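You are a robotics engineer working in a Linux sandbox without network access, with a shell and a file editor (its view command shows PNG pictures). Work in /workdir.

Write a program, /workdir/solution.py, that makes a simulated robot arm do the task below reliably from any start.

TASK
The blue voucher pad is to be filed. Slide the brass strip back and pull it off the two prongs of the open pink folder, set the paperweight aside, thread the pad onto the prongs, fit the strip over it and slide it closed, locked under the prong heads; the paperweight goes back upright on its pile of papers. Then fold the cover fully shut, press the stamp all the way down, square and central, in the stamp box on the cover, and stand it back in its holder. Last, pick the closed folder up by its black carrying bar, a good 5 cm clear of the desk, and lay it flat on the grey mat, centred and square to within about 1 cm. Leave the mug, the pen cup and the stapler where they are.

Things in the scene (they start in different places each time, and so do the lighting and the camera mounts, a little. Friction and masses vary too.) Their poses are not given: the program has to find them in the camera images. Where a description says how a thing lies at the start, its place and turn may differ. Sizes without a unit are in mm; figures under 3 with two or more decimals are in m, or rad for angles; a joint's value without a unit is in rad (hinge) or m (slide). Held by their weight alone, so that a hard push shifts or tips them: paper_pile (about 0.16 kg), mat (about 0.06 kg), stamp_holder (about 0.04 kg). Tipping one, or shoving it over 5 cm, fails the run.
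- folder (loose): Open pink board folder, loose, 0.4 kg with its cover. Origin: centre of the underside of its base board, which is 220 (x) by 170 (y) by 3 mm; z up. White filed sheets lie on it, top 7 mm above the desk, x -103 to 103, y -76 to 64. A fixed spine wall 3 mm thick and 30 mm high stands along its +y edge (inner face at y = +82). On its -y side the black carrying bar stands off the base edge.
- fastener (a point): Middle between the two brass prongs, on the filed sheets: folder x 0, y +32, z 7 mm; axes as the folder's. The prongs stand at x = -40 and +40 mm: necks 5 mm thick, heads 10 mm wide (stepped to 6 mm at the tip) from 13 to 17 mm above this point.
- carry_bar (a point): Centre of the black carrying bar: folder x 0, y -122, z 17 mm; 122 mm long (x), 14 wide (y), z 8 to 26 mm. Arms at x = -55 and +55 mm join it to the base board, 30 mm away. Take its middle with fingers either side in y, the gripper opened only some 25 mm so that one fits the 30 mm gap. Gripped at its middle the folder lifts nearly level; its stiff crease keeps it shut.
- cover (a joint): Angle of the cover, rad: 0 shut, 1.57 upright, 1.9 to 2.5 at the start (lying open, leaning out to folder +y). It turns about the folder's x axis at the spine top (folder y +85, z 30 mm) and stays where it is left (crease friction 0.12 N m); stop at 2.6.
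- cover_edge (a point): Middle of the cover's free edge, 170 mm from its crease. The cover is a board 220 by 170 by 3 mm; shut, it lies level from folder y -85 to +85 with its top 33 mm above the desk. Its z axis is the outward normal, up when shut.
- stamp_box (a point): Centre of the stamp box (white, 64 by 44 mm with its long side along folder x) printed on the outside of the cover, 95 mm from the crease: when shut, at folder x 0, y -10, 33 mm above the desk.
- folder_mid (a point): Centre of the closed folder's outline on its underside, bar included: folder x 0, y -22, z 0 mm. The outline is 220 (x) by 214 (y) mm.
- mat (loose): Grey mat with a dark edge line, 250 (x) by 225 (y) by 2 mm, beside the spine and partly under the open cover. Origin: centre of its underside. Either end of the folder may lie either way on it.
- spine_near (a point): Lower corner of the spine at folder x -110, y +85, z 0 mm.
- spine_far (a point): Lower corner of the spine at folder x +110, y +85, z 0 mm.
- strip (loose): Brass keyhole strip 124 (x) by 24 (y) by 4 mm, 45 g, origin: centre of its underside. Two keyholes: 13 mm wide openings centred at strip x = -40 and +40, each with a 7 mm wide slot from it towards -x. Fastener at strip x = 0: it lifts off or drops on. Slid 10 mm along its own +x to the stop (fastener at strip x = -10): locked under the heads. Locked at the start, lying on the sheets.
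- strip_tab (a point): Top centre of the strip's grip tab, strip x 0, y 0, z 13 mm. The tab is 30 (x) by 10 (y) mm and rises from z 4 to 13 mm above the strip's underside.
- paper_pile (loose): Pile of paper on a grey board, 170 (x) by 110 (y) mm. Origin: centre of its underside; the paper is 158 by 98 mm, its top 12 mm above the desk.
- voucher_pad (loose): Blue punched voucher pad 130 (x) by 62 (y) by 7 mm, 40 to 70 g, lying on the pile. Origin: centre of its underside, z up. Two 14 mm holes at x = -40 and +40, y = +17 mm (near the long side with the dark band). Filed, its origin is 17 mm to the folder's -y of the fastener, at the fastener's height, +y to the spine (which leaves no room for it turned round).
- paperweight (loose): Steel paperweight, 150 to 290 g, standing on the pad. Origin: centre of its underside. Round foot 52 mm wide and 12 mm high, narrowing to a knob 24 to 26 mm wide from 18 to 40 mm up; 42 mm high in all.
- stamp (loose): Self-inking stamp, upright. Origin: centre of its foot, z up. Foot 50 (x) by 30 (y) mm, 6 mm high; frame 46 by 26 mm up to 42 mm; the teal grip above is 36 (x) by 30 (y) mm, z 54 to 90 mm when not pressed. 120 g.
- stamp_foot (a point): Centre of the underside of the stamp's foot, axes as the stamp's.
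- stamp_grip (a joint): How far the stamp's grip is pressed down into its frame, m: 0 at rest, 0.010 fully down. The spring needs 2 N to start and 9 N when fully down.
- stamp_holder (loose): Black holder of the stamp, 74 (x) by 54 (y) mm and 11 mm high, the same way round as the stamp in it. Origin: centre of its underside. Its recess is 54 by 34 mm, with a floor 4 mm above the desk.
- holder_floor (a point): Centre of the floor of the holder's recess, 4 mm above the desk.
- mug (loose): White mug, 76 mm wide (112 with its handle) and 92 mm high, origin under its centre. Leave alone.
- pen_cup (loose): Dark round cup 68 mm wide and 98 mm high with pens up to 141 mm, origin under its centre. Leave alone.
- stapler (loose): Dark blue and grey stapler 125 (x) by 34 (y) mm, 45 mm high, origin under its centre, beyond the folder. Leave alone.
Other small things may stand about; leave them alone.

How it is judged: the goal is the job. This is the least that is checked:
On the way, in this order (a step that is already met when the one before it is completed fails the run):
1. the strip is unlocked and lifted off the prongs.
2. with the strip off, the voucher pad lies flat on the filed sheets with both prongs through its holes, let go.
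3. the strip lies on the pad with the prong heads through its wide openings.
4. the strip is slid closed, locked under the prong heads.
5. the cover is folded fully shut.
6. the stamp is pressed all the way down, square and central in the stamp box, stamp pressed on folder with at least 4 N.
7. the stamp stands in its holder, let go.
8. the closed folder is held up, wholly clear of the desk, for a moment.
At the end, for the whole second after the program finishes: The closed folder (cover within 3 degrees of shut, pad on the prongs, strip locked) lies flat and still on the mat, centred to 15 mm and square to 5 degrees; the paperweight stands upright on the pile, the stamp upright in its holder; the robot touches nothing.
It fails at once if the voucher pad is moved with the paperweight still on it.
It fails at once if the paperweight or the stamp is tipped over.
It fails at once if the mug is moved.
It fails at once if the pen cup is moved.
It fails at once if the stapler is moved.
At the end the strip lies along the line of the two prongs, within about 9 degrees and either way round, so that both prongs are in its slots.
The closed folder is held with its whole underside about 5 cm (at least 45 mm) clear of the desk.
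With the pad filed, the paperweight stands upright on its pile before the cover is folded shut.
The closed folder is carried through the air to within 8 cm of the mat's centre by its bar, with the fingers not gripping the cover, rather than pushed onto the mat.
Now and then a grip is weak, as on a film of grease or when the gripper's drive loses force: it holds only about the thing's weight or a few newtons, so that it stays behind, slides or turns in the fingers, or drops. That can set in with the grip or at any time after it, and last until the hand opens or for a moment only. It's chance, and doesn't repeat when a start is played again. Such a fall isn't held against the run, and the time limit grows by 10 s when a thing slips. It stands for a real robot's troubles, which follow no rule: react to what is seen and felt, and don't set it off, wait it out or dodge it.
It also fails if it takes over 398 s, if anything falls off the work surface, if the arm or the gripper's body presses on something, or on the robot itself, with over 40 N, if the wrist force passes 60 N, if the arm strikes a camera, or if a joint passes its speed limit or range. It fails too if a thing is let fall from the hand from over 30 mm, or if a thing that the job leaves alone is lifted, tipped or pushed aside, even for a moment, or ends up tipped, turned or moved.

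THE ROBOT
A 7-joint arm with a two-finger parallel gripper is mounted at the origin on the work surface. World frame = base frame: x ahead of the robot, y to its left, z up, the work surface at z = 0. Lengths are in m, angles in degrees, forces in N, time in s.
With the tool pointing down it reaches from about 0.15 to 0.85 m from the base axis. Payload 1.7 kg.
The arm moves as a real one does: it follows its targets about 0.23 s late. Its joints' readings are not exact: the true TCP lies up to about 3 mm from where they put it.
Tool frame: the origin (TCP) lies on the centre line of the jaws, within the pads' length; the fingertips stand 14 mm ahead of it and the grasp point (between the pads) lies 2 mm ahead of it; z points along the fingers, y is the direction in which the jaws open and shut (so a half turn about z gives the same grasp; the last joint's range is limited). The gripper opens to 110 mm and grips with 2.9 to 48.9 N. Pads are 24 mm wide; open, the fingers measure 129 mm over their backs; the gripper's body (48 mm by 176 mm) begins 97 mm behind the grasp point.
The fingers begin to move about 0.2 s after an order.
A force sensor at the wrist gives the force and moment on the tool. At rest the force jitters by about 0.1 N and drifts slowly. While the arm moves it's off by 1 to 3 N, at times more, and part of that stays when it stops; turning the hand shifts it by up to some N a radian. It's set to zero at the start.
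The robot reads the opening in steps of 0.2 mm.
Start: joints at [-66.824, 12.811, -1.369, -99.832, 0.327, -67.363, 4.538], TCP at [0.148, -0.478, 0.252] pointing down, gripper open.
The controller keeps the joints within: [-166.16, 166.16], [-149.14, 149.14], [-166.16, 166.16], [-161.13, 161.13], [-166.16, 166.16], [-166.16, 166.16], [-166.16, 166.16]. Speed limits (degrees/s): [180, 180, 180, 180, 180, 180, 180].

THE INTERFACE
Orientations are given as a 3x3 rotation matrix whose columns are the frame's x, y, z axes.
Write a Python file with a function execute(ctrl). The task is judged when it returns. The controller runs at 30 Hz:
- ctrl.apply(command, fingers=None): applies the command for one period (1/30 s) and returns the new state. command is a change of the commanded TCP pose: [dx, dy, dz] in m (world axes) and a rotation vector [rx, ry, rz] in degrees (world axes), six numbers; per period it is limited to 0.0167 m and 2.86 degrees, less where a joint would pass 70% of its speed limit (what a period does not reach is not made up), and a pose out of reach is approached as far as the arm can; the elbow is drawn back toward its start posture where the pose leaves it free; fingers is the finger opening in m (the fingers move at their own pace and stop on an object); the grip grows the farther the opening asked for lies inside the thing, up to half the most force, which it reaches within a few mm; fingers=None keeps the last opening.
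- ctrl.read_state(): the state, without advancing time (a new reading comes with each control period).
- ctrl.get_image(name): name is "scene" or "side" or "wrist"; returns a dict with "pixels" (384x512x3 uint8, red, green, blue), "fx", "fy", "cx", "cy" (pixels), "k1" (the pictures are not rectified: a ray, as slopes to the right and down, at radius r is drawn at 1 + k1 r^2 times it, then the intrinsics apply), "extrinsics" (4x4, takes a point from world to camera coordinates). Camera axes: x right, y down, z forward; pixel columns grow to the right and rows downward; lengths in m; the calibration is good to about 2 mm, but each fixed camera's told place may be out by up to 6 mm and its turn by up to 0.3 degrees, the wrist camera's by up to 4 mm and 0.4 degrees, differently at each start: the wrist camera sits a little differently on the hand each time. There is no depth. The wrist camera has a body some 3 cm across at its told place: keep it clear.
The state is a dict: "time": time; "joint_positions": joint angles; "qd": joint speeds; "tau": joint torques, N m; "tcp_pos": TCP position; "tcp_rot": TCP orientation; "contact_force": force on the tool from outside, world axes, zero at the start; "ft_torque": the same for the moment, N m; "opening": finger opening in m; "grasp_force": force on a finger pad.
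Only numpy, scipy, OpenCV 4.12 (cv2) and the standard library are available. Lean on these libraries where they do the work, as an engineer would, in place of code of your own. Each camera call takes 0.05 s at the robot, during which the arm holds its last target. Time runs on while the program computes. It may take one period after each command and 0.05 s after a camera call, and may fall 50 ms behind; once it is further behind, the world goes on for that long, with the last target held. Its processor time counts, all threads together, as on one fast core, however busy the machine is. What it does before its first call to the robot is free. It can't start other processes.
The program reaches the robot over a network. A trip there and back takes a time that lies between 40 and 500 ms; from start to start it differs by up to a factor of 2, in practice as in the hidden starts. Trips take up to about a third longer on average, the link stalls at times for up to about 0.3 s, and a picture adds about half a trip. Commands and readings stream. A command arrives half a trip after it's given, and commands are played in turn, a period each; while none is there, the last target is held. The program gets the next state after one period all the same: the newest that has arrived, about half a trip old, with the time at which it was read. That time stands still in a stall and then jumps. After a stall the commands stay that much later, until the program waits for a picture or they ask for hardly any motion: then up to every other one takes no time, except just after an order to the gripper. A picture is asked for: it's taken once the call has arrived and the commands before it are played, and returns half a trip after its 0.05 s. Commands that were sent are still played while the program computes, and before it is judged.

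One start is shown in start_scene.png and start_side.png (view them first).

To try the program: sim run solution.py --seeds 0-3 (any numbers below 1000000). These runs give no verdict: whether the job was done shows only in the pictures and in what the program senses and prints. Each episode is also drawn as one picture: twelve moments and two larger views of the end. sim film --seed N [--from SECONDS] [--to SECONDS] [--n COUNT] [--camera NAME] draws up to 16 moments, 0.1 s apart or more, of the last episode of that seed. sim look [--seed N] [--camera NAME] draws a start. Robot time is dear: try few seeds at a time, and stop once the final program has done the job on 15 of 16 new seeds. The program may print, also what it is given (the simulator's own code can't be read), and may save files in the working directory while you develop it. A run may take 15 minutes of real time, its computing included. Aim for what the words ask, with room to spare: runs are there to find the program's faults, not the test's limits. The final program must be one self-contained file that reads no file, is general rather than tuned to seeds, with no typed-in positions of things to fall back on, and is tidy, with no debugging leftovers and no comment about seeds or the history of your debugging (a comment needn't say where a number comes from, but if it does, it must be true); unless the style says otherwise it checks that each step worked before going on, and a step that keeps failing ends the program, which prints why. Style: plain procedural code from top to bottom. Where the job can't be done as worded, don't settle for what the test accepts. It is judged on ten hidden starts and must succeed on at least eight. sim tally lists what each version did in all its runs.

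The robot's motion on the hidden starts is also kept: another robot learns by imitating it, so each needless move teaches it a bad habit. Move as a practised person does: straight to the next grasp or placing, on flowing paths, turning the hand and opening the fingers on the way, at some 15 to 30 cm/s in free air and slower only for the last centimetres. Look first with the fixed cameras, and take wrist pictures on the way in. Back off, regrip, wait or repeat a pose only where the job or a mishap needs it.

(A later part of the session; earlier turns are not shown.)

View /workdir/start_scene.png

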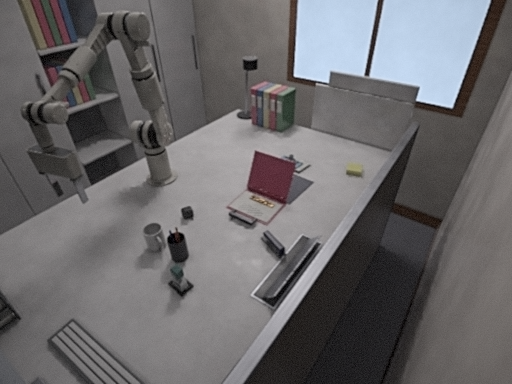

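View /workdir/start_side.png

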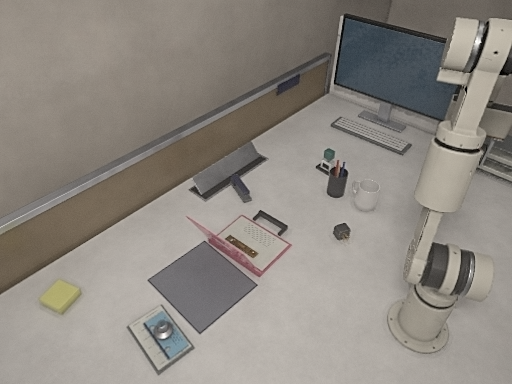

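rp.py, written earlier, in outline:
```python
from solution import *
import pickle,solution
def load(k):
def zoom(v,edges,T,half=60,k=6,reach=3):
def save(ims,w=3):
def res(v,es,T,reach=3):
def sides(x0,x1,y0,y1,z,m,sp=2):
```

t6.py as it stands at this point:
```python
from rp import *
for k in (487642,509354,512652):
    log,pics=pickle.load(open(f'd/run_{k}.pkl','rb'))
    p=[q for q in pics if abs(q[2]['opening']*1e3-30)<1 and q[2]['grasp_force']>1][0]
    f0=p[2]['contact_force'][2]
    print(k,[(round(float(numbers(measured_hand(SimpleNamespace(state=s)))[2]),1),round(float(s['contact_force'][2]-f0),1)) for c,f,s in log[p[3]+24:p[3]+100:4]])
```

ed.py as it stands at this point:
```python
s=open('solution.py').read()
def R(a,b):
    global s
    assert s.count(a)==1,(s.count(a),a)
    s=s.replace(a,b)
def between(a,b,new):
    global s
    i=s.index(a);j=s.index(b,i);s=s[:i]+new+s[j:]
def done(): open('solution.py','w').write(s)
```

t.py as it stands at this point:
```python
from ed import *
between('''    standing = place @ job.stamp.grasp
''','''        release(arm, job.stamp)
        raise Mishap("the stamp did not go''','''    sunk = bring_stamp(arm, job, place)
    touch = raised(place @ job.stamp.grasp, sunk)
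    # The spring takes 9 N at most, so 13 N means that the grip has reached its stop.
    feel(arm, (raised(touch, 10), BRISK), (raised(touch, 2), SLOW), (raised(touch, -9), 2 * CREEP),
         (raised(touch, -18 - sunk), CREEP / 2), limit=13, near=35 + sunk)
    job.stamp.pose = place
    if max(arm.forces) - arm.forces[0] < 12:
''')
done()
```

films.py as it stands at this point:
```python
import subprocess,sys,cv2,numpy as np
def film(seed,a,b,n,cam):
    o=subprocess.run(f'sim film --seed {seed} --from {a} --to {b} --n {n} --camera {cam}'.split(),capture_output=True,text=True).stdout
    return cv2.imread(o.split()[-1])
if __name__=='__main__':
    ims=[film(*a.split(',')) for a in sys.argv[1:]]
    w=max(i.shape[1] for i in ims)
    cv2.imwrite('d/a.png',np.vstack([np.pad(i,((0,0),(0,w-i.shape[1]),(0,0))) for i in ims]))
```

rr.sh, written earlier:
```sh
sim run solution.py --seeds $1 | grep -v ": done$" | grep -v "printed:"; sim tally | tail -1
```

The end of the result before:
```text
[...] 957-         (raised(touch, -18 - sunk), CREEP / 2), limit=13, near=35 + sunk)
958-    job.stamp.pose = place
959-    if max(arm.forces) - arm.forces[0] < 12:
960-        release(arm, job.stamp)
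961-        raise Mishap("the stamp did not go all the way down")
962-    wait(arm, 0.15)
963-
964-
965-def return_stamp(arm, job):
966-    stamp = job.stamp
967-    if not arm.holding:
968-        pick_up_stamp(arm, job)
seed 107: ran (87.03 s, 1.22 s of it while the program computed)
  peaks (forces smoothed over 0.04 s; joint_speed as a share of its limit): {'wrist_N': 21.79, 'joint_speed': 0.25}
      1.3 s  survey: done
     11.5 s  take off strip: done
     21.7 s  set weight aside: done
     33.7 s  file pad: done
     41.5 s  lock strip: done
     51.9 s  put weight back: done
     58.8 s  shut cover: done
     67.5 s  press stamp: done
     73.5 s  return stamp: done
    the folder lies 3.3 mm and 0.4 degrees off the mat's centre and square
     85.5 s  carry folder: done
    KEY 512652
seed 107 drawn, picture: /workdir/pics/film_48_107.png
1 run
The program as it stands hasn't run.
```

```bash
cd /workdir && sim tally | tail -3; cat > t6.py <<'EOF'
from rp import *
log,pics=pickle.load(open(f'd/run_512652.pkl','rb'))
for p in [q for q in pics if abs(q[2]['opening']*1e3-30)<1 and q[2]['grasp_force']>1]:
    f0=p[2]['contact_force'][2]
    print([(round(float(numbers(measured_hand(SimpleNamespace(state=s)))[2]),1),round(float(s['contact_force'][2]-f0),1),round(s['opening']*1e3)) for c,f,s in log[p[3]+20:p[3]+100:4]])
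EOF
python3 t6.py
```

```text
version 16, dev_107.py: 1 runs, on seeds 107; peak wrist force 17 N, highest fall 30 mm, largest shift of a thing to be left alone 0 mm
version 17, dev.py: 1 runs, on seeds 107; peak wrist force 22 N, highest fall 1 mm, largest shift of a thing to be left alone 0 mm
The program as it stands hasn't run.
[(109.4, -0.6, 30), (94.1, -0.5, 30), (84.7, -0.0, 30), (79.1, -0.5, 30), (75.9, 4.2, 30), (72.4, 6.6, 30), (70.5, 8.1, 30), (69.3, 8.8, 30), (68.2, 9.3, 30), (67.3, 9.9, 30), (67.1, 15.2, 30), (67.0, 20.1, 30), (67.0, 22.4, 30), (67.1, 14.6, 30), (67.3, 9.7, 30), (68.4, 8.8, 30), (72.7, 5.5, 30), (81.0, 0.0, 30), (107.1, -0.8, 30), (133.7, -0.5, 30)]
[(83.0, 0.0, 30), (70.5, -0.6, 30), (62.4, -0.1, 30), (58.2, -0.2, 30), (54.7, -0.2, 30), (52.2, -0.2, 30), (50.2, -0.3, 30), (49.4, -0.2, 30), (49.1, -0.1, 30), (48.9, -0.2, 30), (48.7, -0.1, 30), (48.6, 0.8, 38), (48.5, 0.9, 47), (50.6, 0.3, 48), (61.8, -0.2, 48), (85.6, 0.2, 48), (116.0, 1.5, 48), (137.7, 1.4, 48), (159.0, 0.9, 48), (159.6, 0.7, 48)]
```

```bash
cd /workdir && cat > t.py <<'EOF'
from ed import *
R('''         (raised(touch, -18 - sunk), CREEP / 2), limit=13''','''         (raised(touch, -11), CREEP / 2), (raised(touch, -18 - sunk), CREEP / 3), limit=13''')
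done()
EOF
python3 t.py; awk 'length>120{print FNR": "length}' solution.py; bash rr.sh 200-203
```

```text
seed 200: ran (91.49 s, 1.04 s of it while the program computed)
  peaks (forces smoothed over 0.04 s; joint_speed as a share of its limit): {'wrist_N': 20.24, 'joint_speed': 0.24}
     23.7 s  file pad: the pad slipped from the fingers
     48.9 s  put weight back: the paperweight slipped from the fingers
    the folder lies 1.6 mm and 0.8 degrees off the mat's centre and square
seed 201: ran (87.59 s, 1.04 s of it while the program computed)
  peaks (forces smoothed over 0.04 s; joint_speed as a share of its limit): {'wrist_N': 20.78, 'joint_speed': 0.51}
    the folder lies 0.6 mm and 0.6 degrees off the mat's centre and square
seed 202: ran (92.13 s, 1.04 s of it while the program computed)
  peaks (forces smoothed over 0.04 s; joint_speed as a share of its limit): {'wrist_N': 21.21, 'joint_speed': 0.24}
     46.3 s  put weight back: the paperweight slipped from the fingers
    the folder lies 1.3 mm and 0.7 degrees off the mat's centre and square
seed 203: ran (84.62 s, 1.02 s of it while the program computed)
  peaks (forces smoothed over 0.04 s; joint_speed as a share of its limit): {'wrist_N': 29.26, 'joint_speed': 0.24}
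    the folder lies 1.0 mm and 0.7 degrees off the mat's centre and square
seed 200 drawn, picture: /workdir/pics/film_52_200.png
seed 201 drawn, picture: /workdir/pics/film_52_201.png
seed 202 drawn, picture: /workdir/pics/film_52_202.png
seed 203 drawn, picture: /workdir/pics/film_52_203.png
4 run
version 18, solution.py as it stands: 4 runs, on seeds 200-203; peak wrist force 29 N, highest fall 1 mm, largest shift of a thing to be left alone 0 mm
```

```bash
cd /workdir && sim tally | tail -2; bash rr.sh 204-207
```

```text
version 17, dev.py: 1 runs, on seeds 107; peak wrist force 22 N, highest fall 1 mm, largest shift of a thing to be left alone 0 mm
version 18, solution.py as it stands: 4 runs, on seeds 200-203; peak wrist force 29 N, highest fall 1 mm, largest shift of a thing to be left alone 0 mm
seed 204: ran (100.99 s, 1.29 s of it while the program computed)
  peaks (forces smoothed over 0.04 s; joint_speed as a share of its limit): {'wrist_N': 20.39, 'joint_speed': 0.3}
      8.2 s  take off strip: the strip slipped from the fingers
    the folder lies 10.6 mm and 0.8 degrees off the mat's centre and square
     89.9 s  carry folder: the folder is not centred on the mat
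    the folder lies 0.8 mm and 0.4 degrees off the mat's centre and square
seed 205: ran (87.93 s, 1.01 s of it while the program computed)
  peaks (forces smoothed over 0.04 s; joint_speed as a share of its limit): {'wrist_N': 21.22, 'joint_speed': 0.46}
    the folder lies 1.4 mm and 0.6 degrees off the mat's centre and square
seed 206: ran (91.37 s, 1.01 s of it while the program computed)
  peaks (forces smoothed over 0.04 s; joint_speed as a share of its limit): {'wrist_N': 23.19, 'joint_speed': 0.27}
    the folder lies 1.0 mm and 0.8 degrees off the mat's centre and square
seed 207: ran (83.32 s, 1.01 s of it while the program computed)
  peaks (forces smoothed over 0.04 s; joint_speed as a share of its limit): {'wrist_N': 22.46, 'joint_speed': 0.37}
    the folder lies 2.2 mm and 0.4 degrees off the mat's centre and square
seed 204 drawn, picture: /workdir/pics/film_56_204.png
seed 205 drawn, picture: /workdir/pics/film_56_205.png
seed 206 drawn, picture: /workdir/pics/film_56_206.png
seed 207 drawn, picture: /workdir/pics/film_56_207.png
4 run
version 18, solution.py as it stands: 8 runs, on seeds 200-207; peak wrist force 29 N, highest fall 1 mm, largest shift of a thing to be left alone 0 mm
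```

```bash
cd /workdir && python3 films.py 204,80.5,89.5,16,wrist 204,81,88,8,side
```

View /workdir/d/a.png

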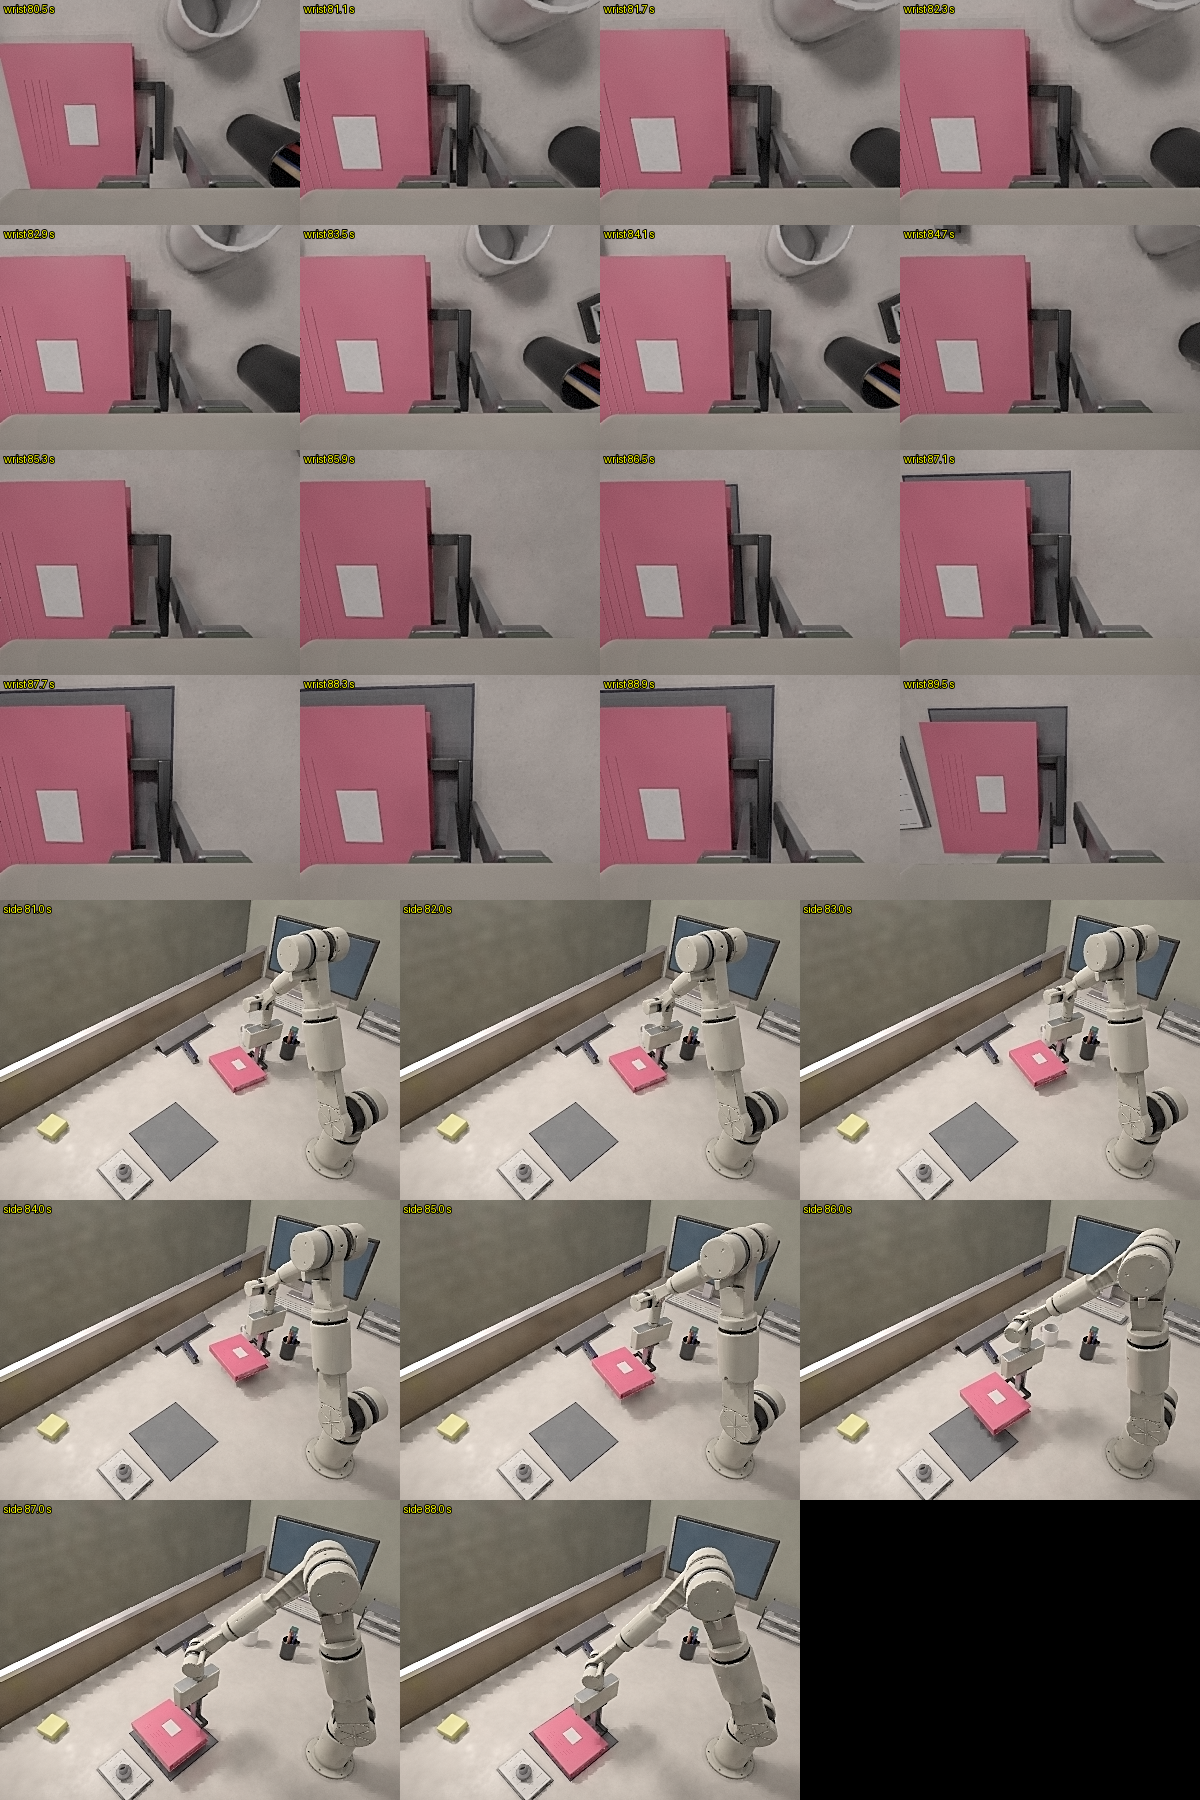

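```bash
cd /workdir && bash rr.sh 208-211
```

```text
seed 208: ran (89.83 s, 1.04 s of it while the program computed)
  peaks (forces smoothed over 0.04 s; joint_speed as a share of its limit): {'wrist_N': 22.92, 'joint_speed': 0.21}
    the folder lies 1.7 mm and 0.4 degrees off the mat's centre and square
seed 209: ran (94.47 s, 1.03 s of it while the program computed)
  peaks (forces smoothed over 0.04 s; joint_speed as a share of its limit): {'wrist_N': 21.89, 'joint_speed': 0.21}
      9.8 s  take off strip: the strip slipped from the fingers
    the folder lies 1.2 mm and 0.5 degrees off the mat's centre and square
seed 210: ran (81.18 s, 1.0 s of it while the program computed)
  peaks (forces smoothed over 0.04 s; joint_speed as a share of its limit): {'wrist_N': 20.13, 'joint_speed': 0.38}
    the folder lies 1.8 mm and 0.5 degrees off the mat's centre and square
seed 211: ran (86.79 s, 0.98 s of it while the program computed)
  peaks (forces smoothed over 0.04 s; joint_speed as a share of its limit): {'wrist_N': 20.21, 'joint_speed': 0.54}
    the folder lies 2.0 mm and 0.5 degrees off the mat's centre and square
seed 208 drawn, picture: /workdir/pics/film_60_208.png
seed 209 drawn, picture: /workdir/pics/film_60_209.png
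seed 210 drawn, picture: /workdir/pics/film_60_210.png
seed 211 drawn, picture: /workdir/pics/film_60_211.png
4 run
version 18, solution.py as it stands: 12 runs, on seeds 200-211; peak wrist force 29 N, highest fall 1 mm, largest shift of a thing to be left alone 0 mm
```

```bash
cd /workdir && bash rr.sh 212-215
```

```text
seed 212: ran (87.16 s, 1.03 s of it while the program computed)
  peaks (forces smoothed over 0.04 s; joint_speed as a share of its limit): {'wrist_N': 19.12, 'joint_speed': 0.29}
    the folder lies 2.0 mm and 0.5 degrees off the mat's centre and square
seed 213: ran (110.55 s, 1.83 s of it while the program computed)
  peaks (forces smoothed over 0.04 s; joint_speed as a share of its limit): {'wrist_N': 32.63, 'joint_speed': 0.24}
     33.3 s  file pad: the pad does not lie flat with both prongs through it
     38.8 s  file pad: no firm grip on the pad
     44.1 s  file pad: no firm grip on the pad
    the folder lies 0.9 mm and 0.7 degrees off the mat's centre and square
seed 214: ran (100.61 s, 1.13 s of it while the program computed)
  peaks (forces smoothed over 0.04 s; joint_speed as a share of its limit): {'wrist_N': 25.34, 'joint_speed': 0.32}
     37.1 s  lock strip: the strip slipped from the fingers
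     42.6 s  lock strip: the strip slipped from the fingers
    the folder lies 0.5 mm and 0.5 degrees off the mat's centre and square
seed 215: ran (95.03 s, 1.14 s of it while the program computed)
  peaks (forces smoothed over 0.04 s; joint_speed as a share of its limit): {'wrist_N': 20.64, 'joint_speed': 0.33}
      8.2 s  take off strip: the strip slipped from the fingers
     40.5 s  lock strip: the strip slipped from the fingers
    the folder lies 1.1 mm and 0.5 degrees off the mat's centre and square
seed 212 drawn, picture: /workdir/pics/film_64_212.png
seed 213 drawn, picture: /workdir/pics/film_64_213.png
seed 214 drawn, picture: /workdir/pics/film_64_214.png
seed 215 drawn, picture: /workdir/pics/film_64_215.png
4 run
version 18, solution.py as it stands: 16 runs, on seeds 200-215; peak wrist force 33 N, highest fall 3 mm, largest shift of a thing to be left alone 1 mm
```

```bash
cd /workdir && python3 films.py 213,26,41,16,wrist 213,42,62,16,wrist && cp d/a.png d/b.png && python3 films.py 215,6.6,8.7,8,wrist 214,36,37.4,8,wrist 214,41.5,42.9,8,wrist
```

View /workdir/d/b.png

View /workdir/d/a.png

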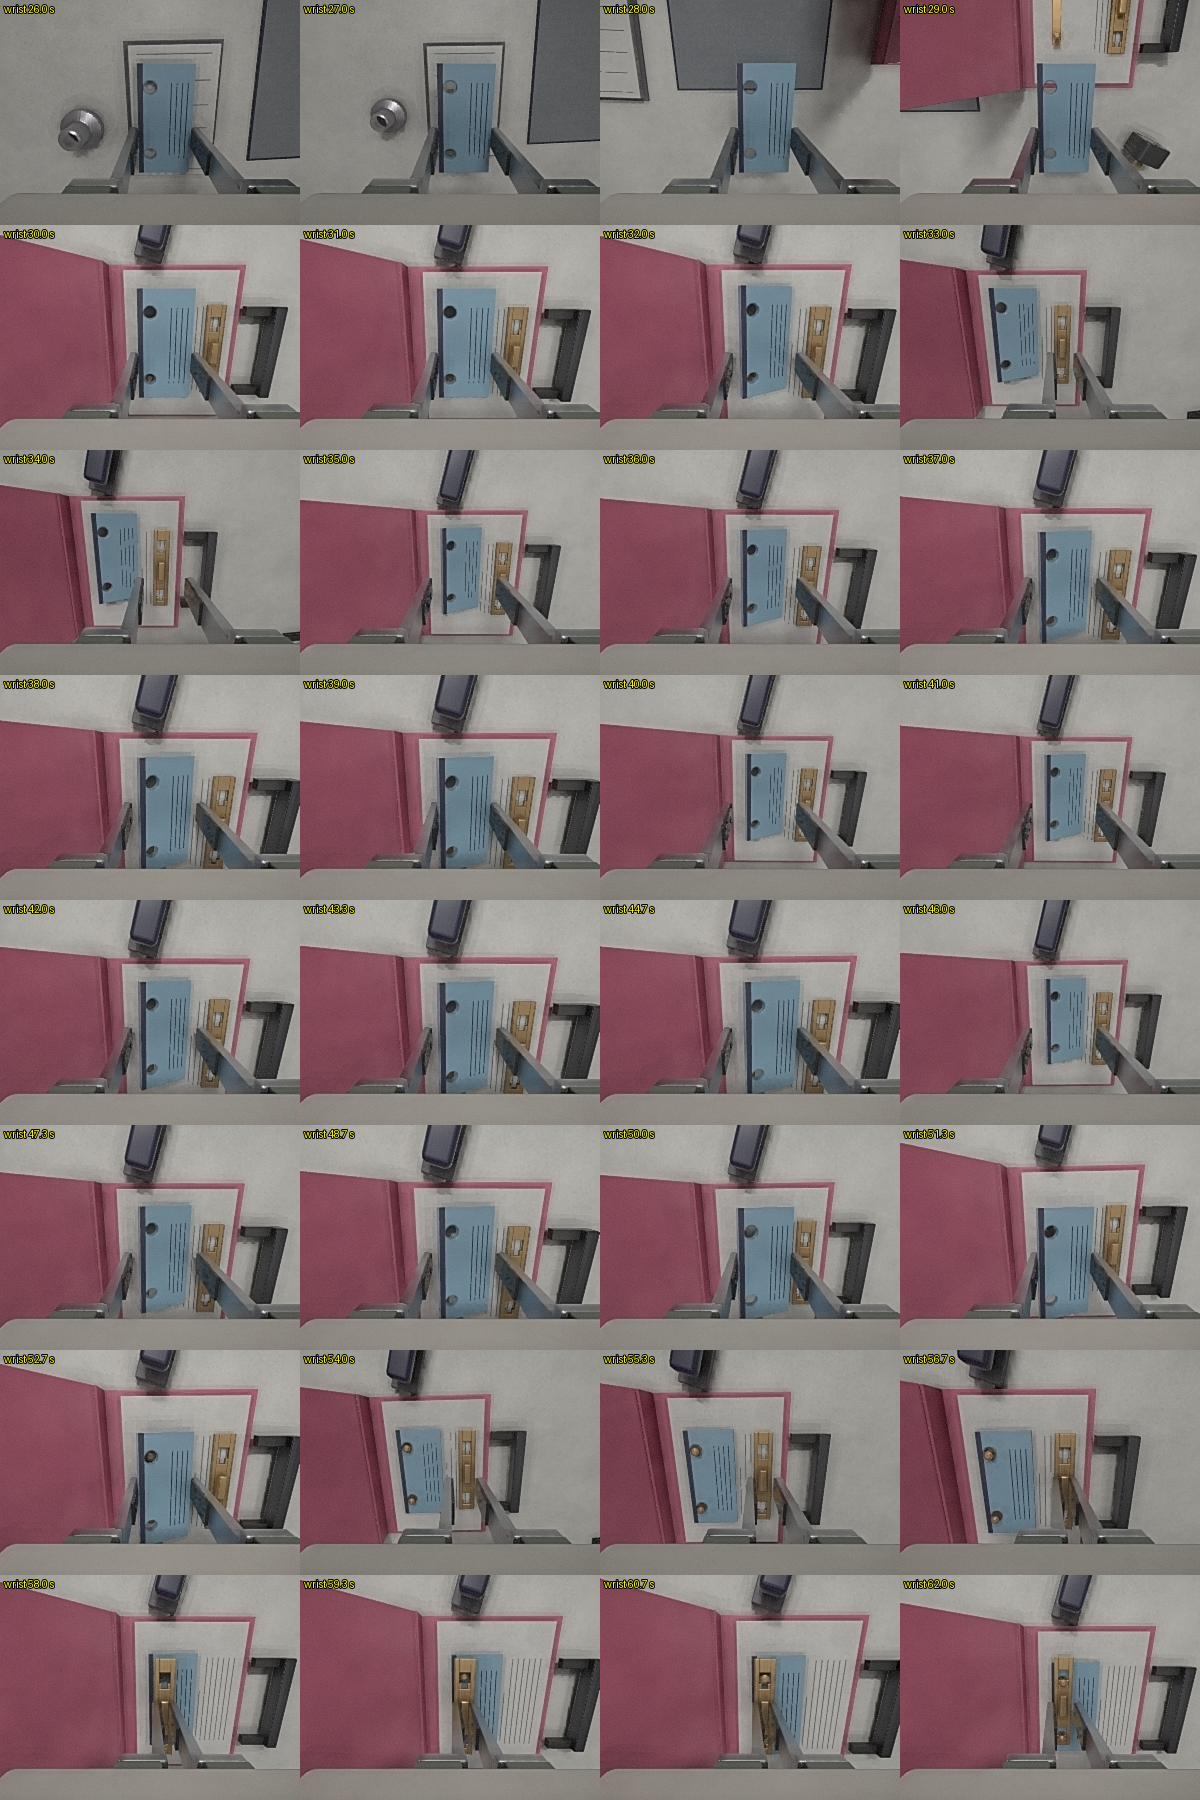

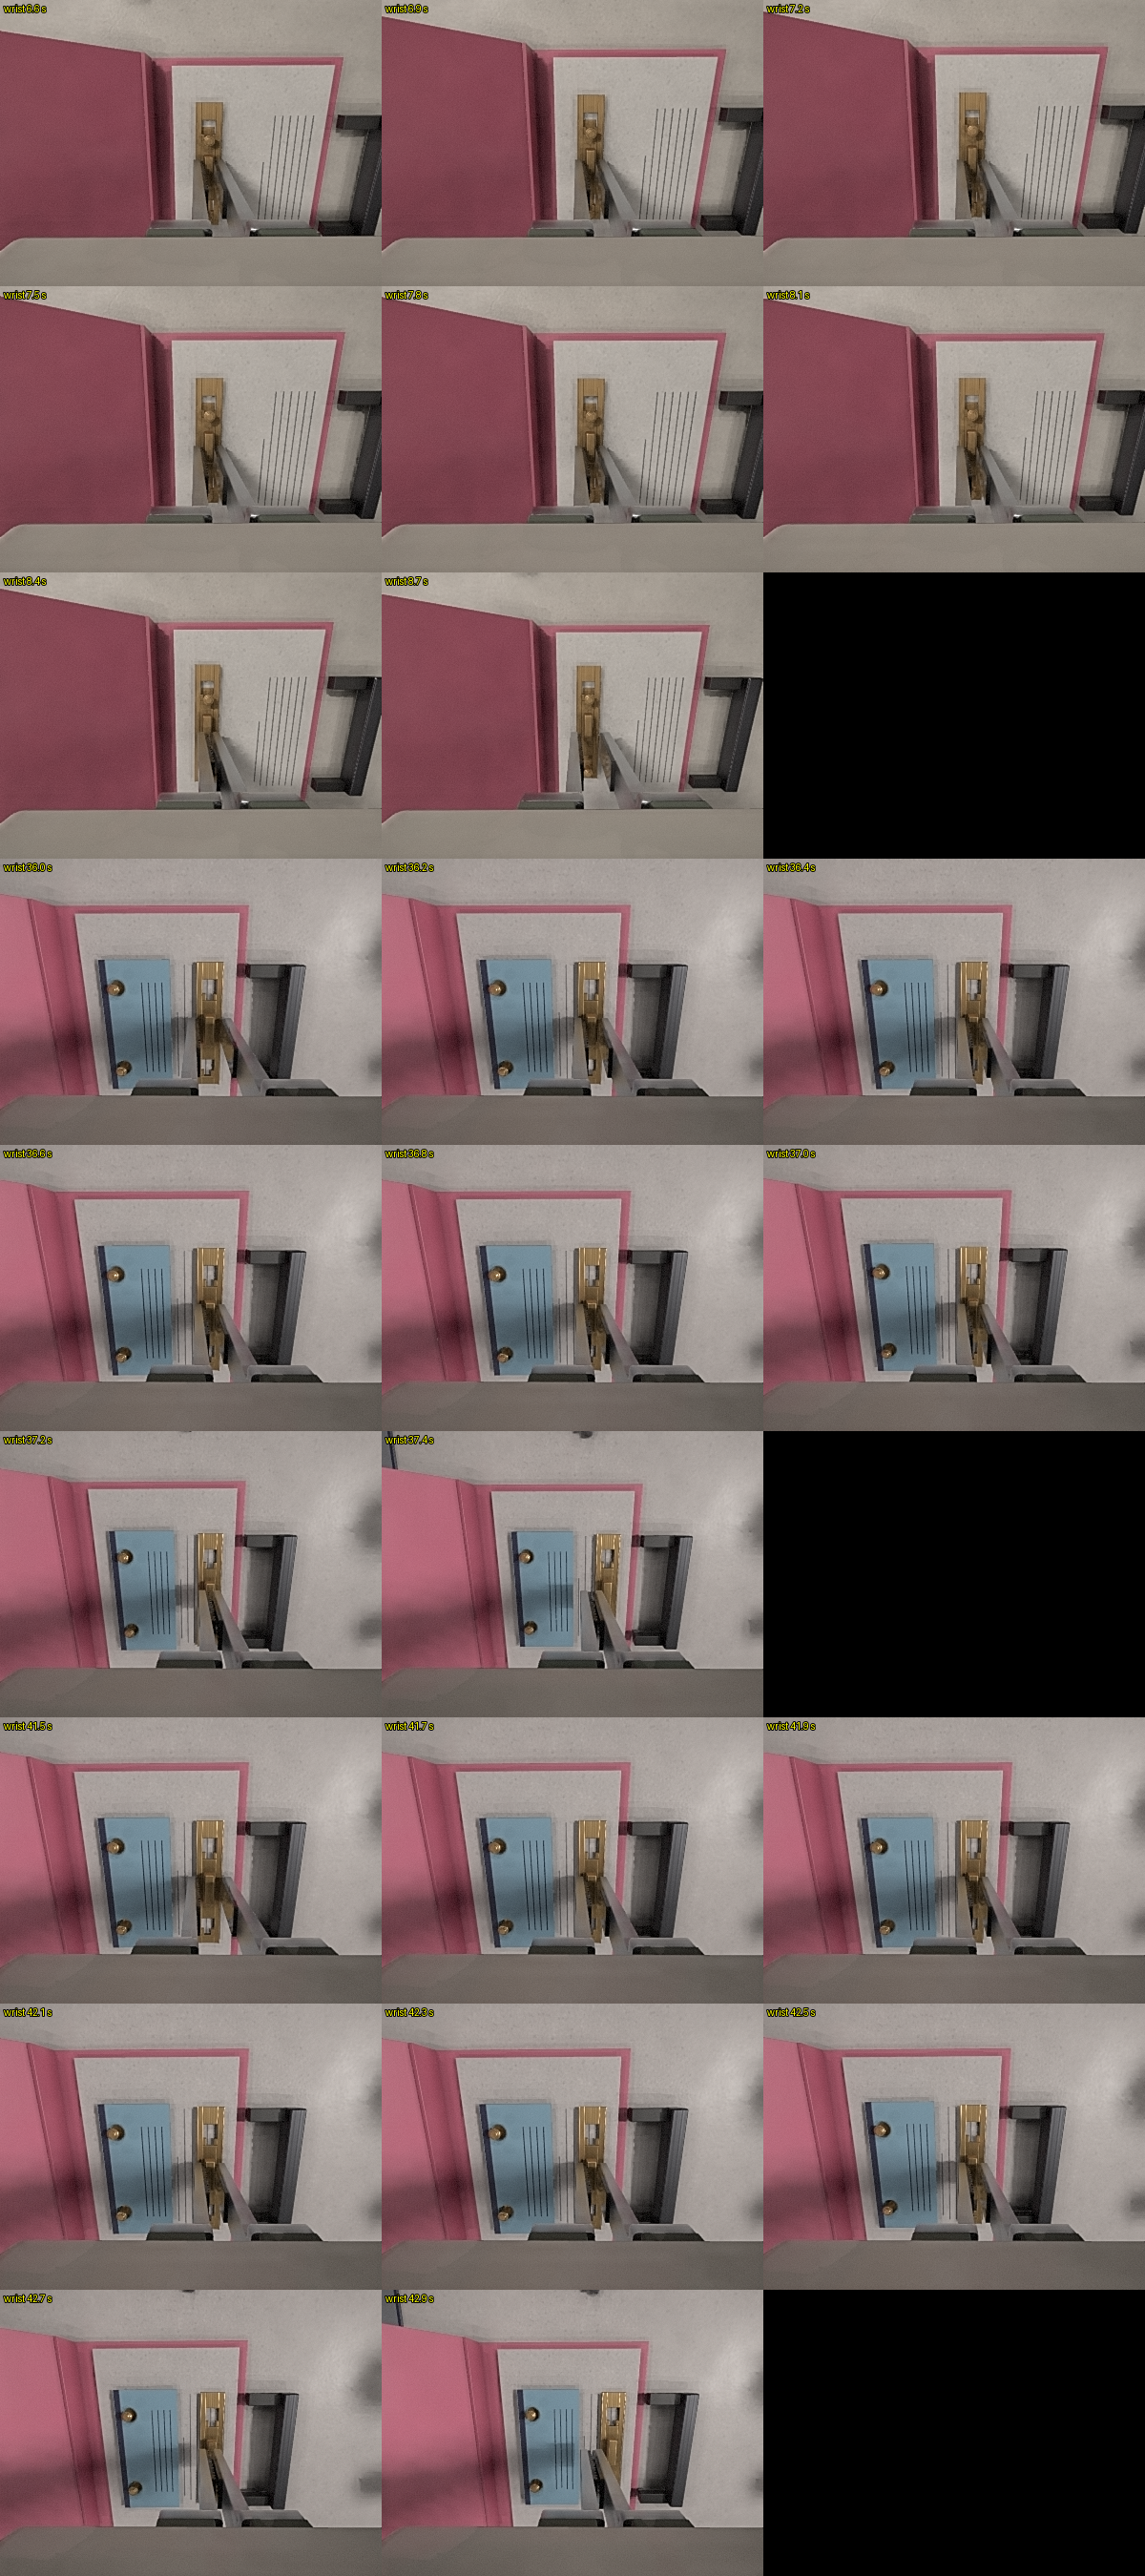

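```bash
cd /workdir && python3 films.py 213,22.6,26.2,8,wrist 213,68,84,12,wrist 213,99,104,8,wrist && python3 - <<'EOF'
import cv2,numpy as np
ims=[cv2.imread(f'/workdir/pics/film_{n}_{s}.png')[675:,600:] for n,r in ((52,200),(56,204),(60,208),(64,212)) for s in range(r,r+4)]
ims=[cv2.resize(i[60:,:520],(468,351)) for i in ims]
cv2.imwrite('/workdir/d/b.png',np.vstack([np.hstack(ims[r:r+4]) for r in range(0,16,4)]))
EOF
```

View /workdir/d/a.png

View /workdir/d/b.png

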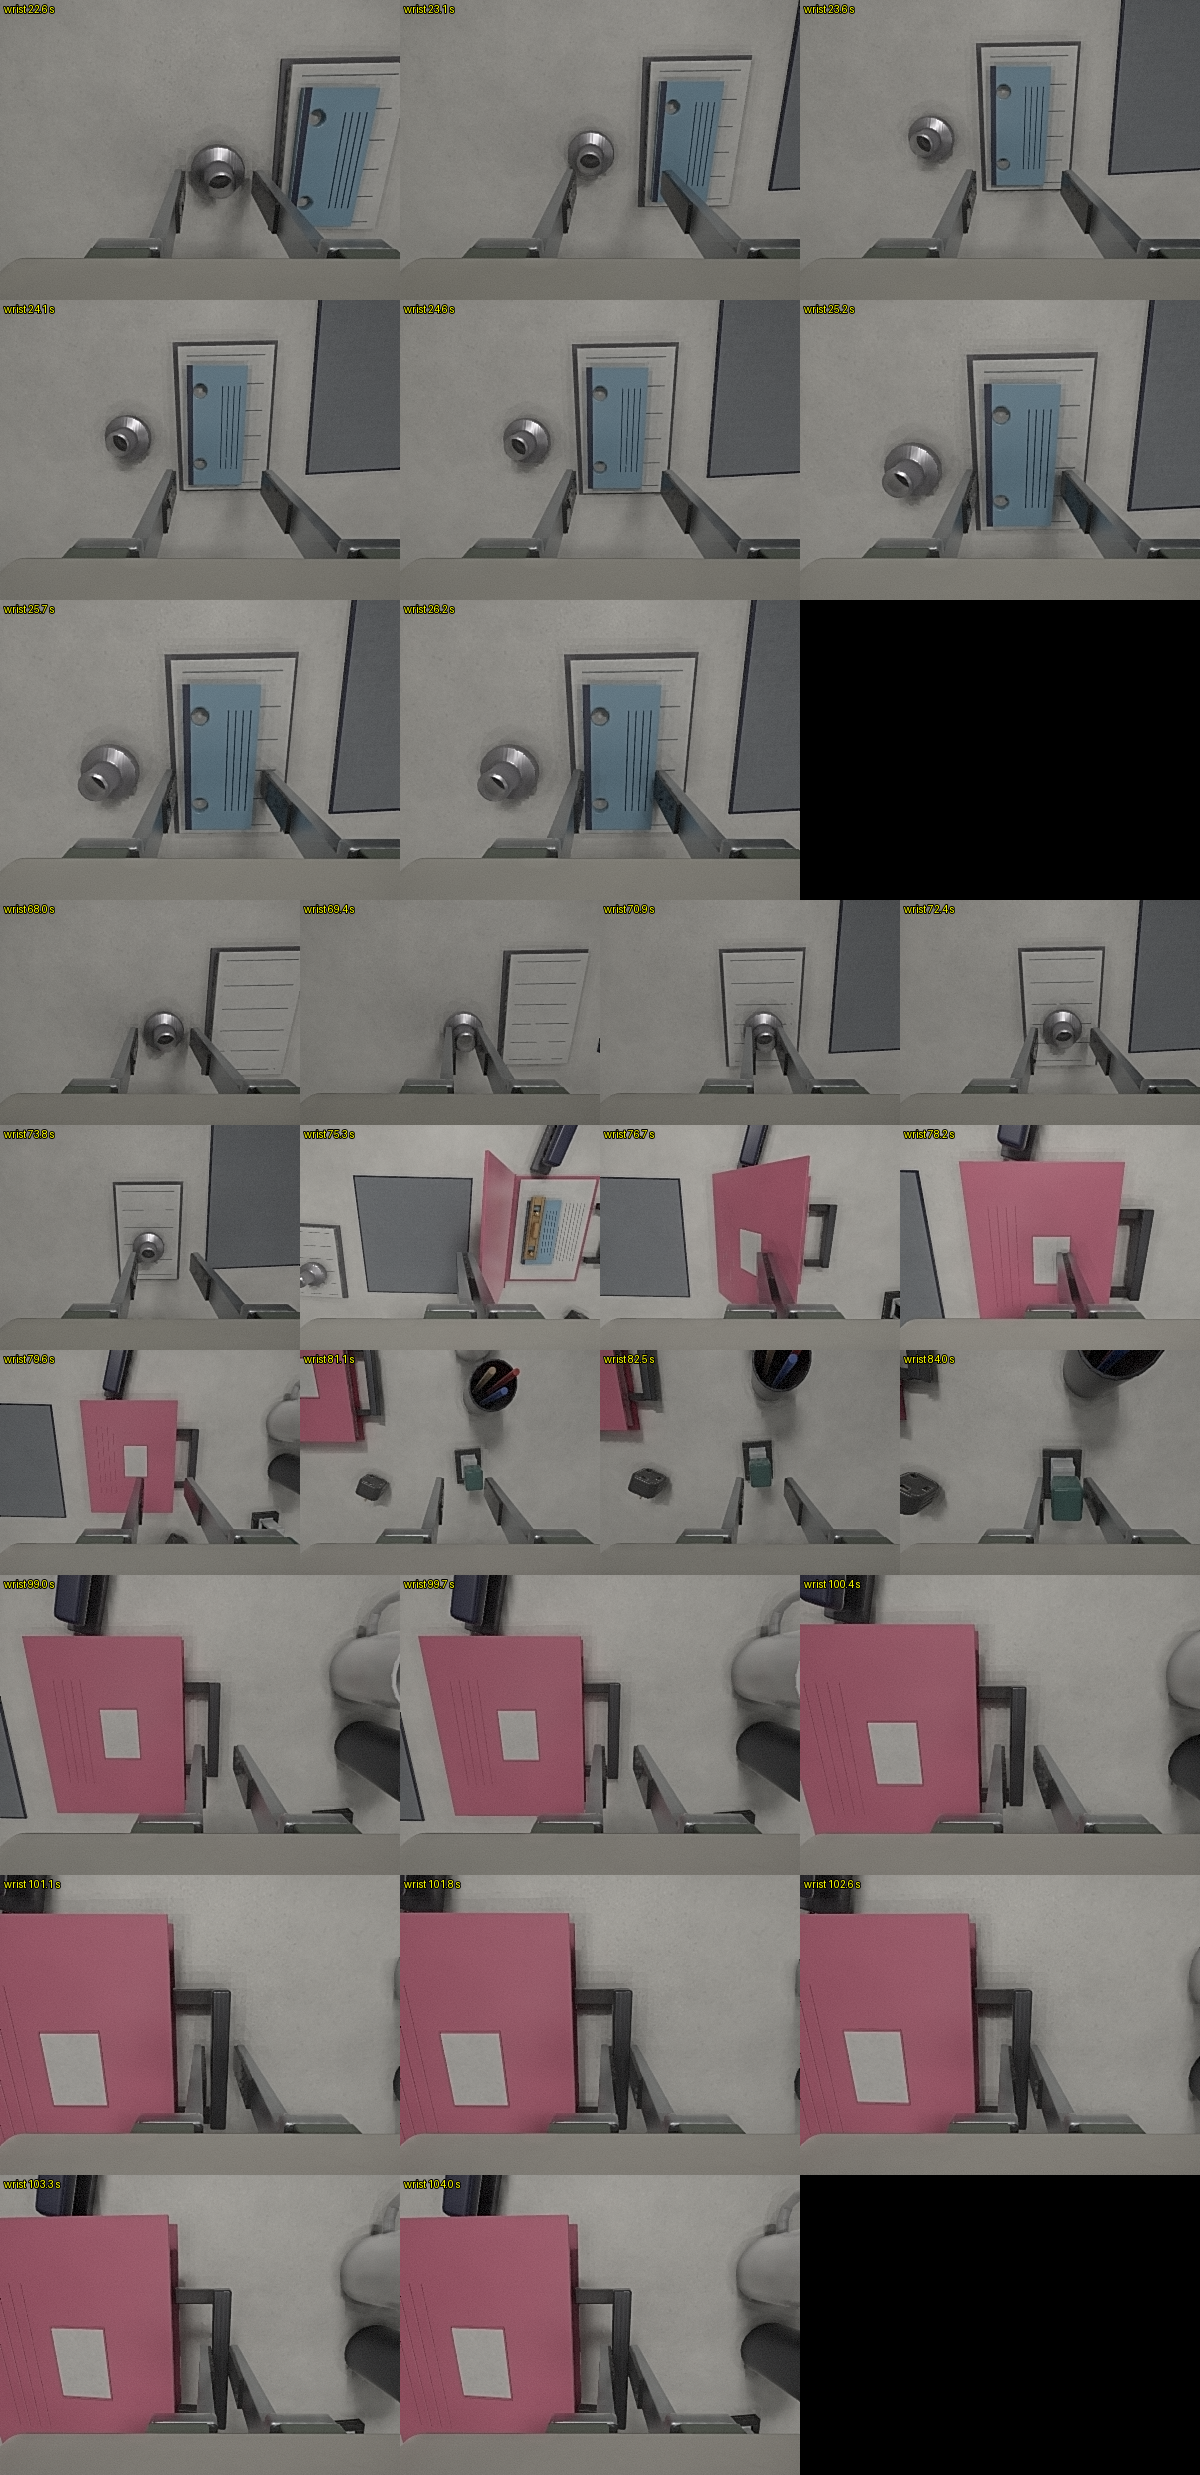

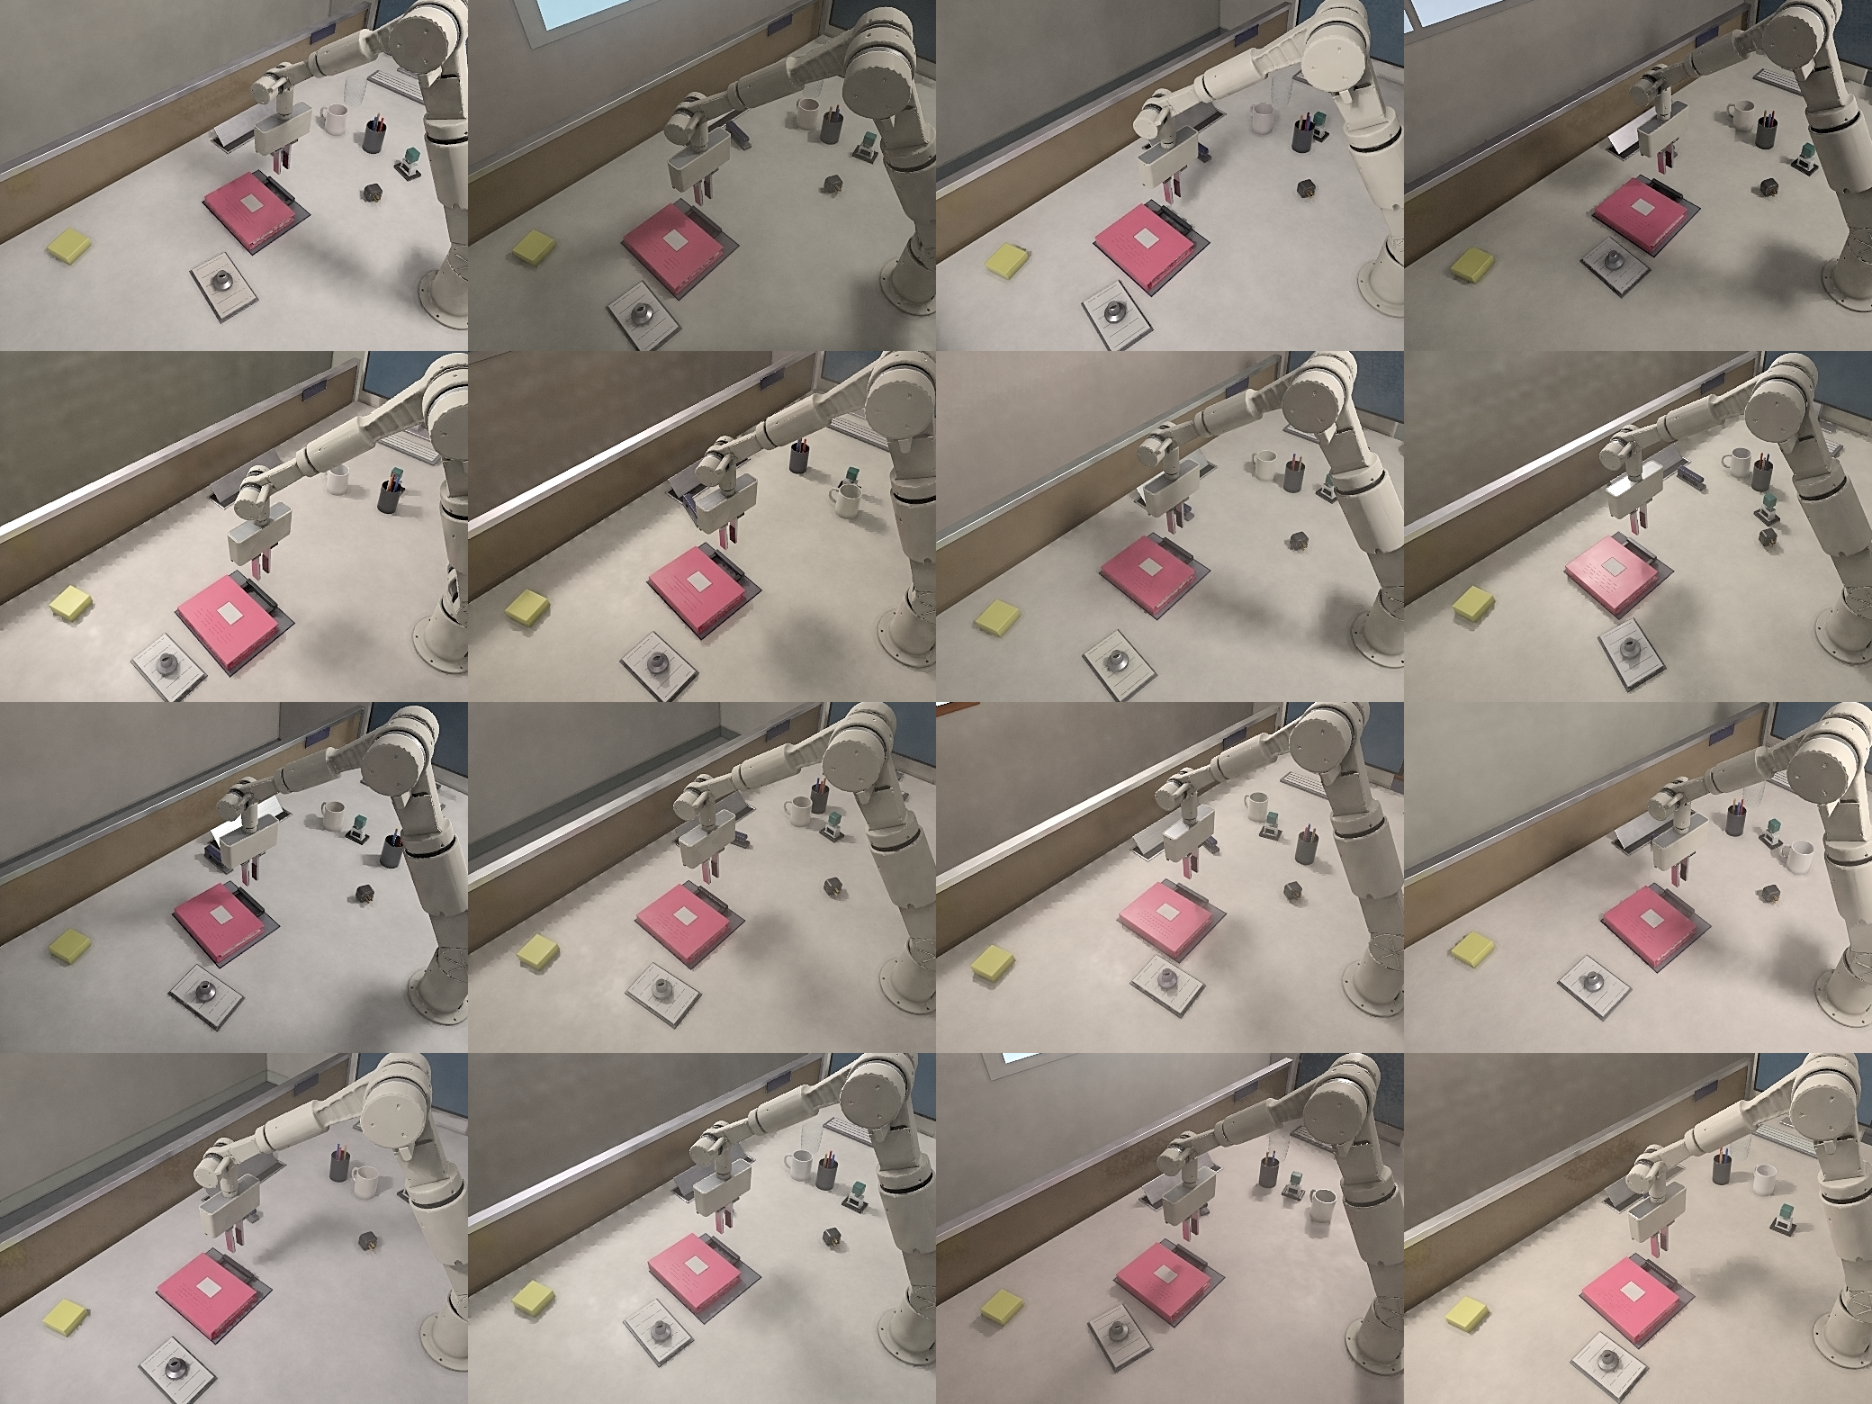

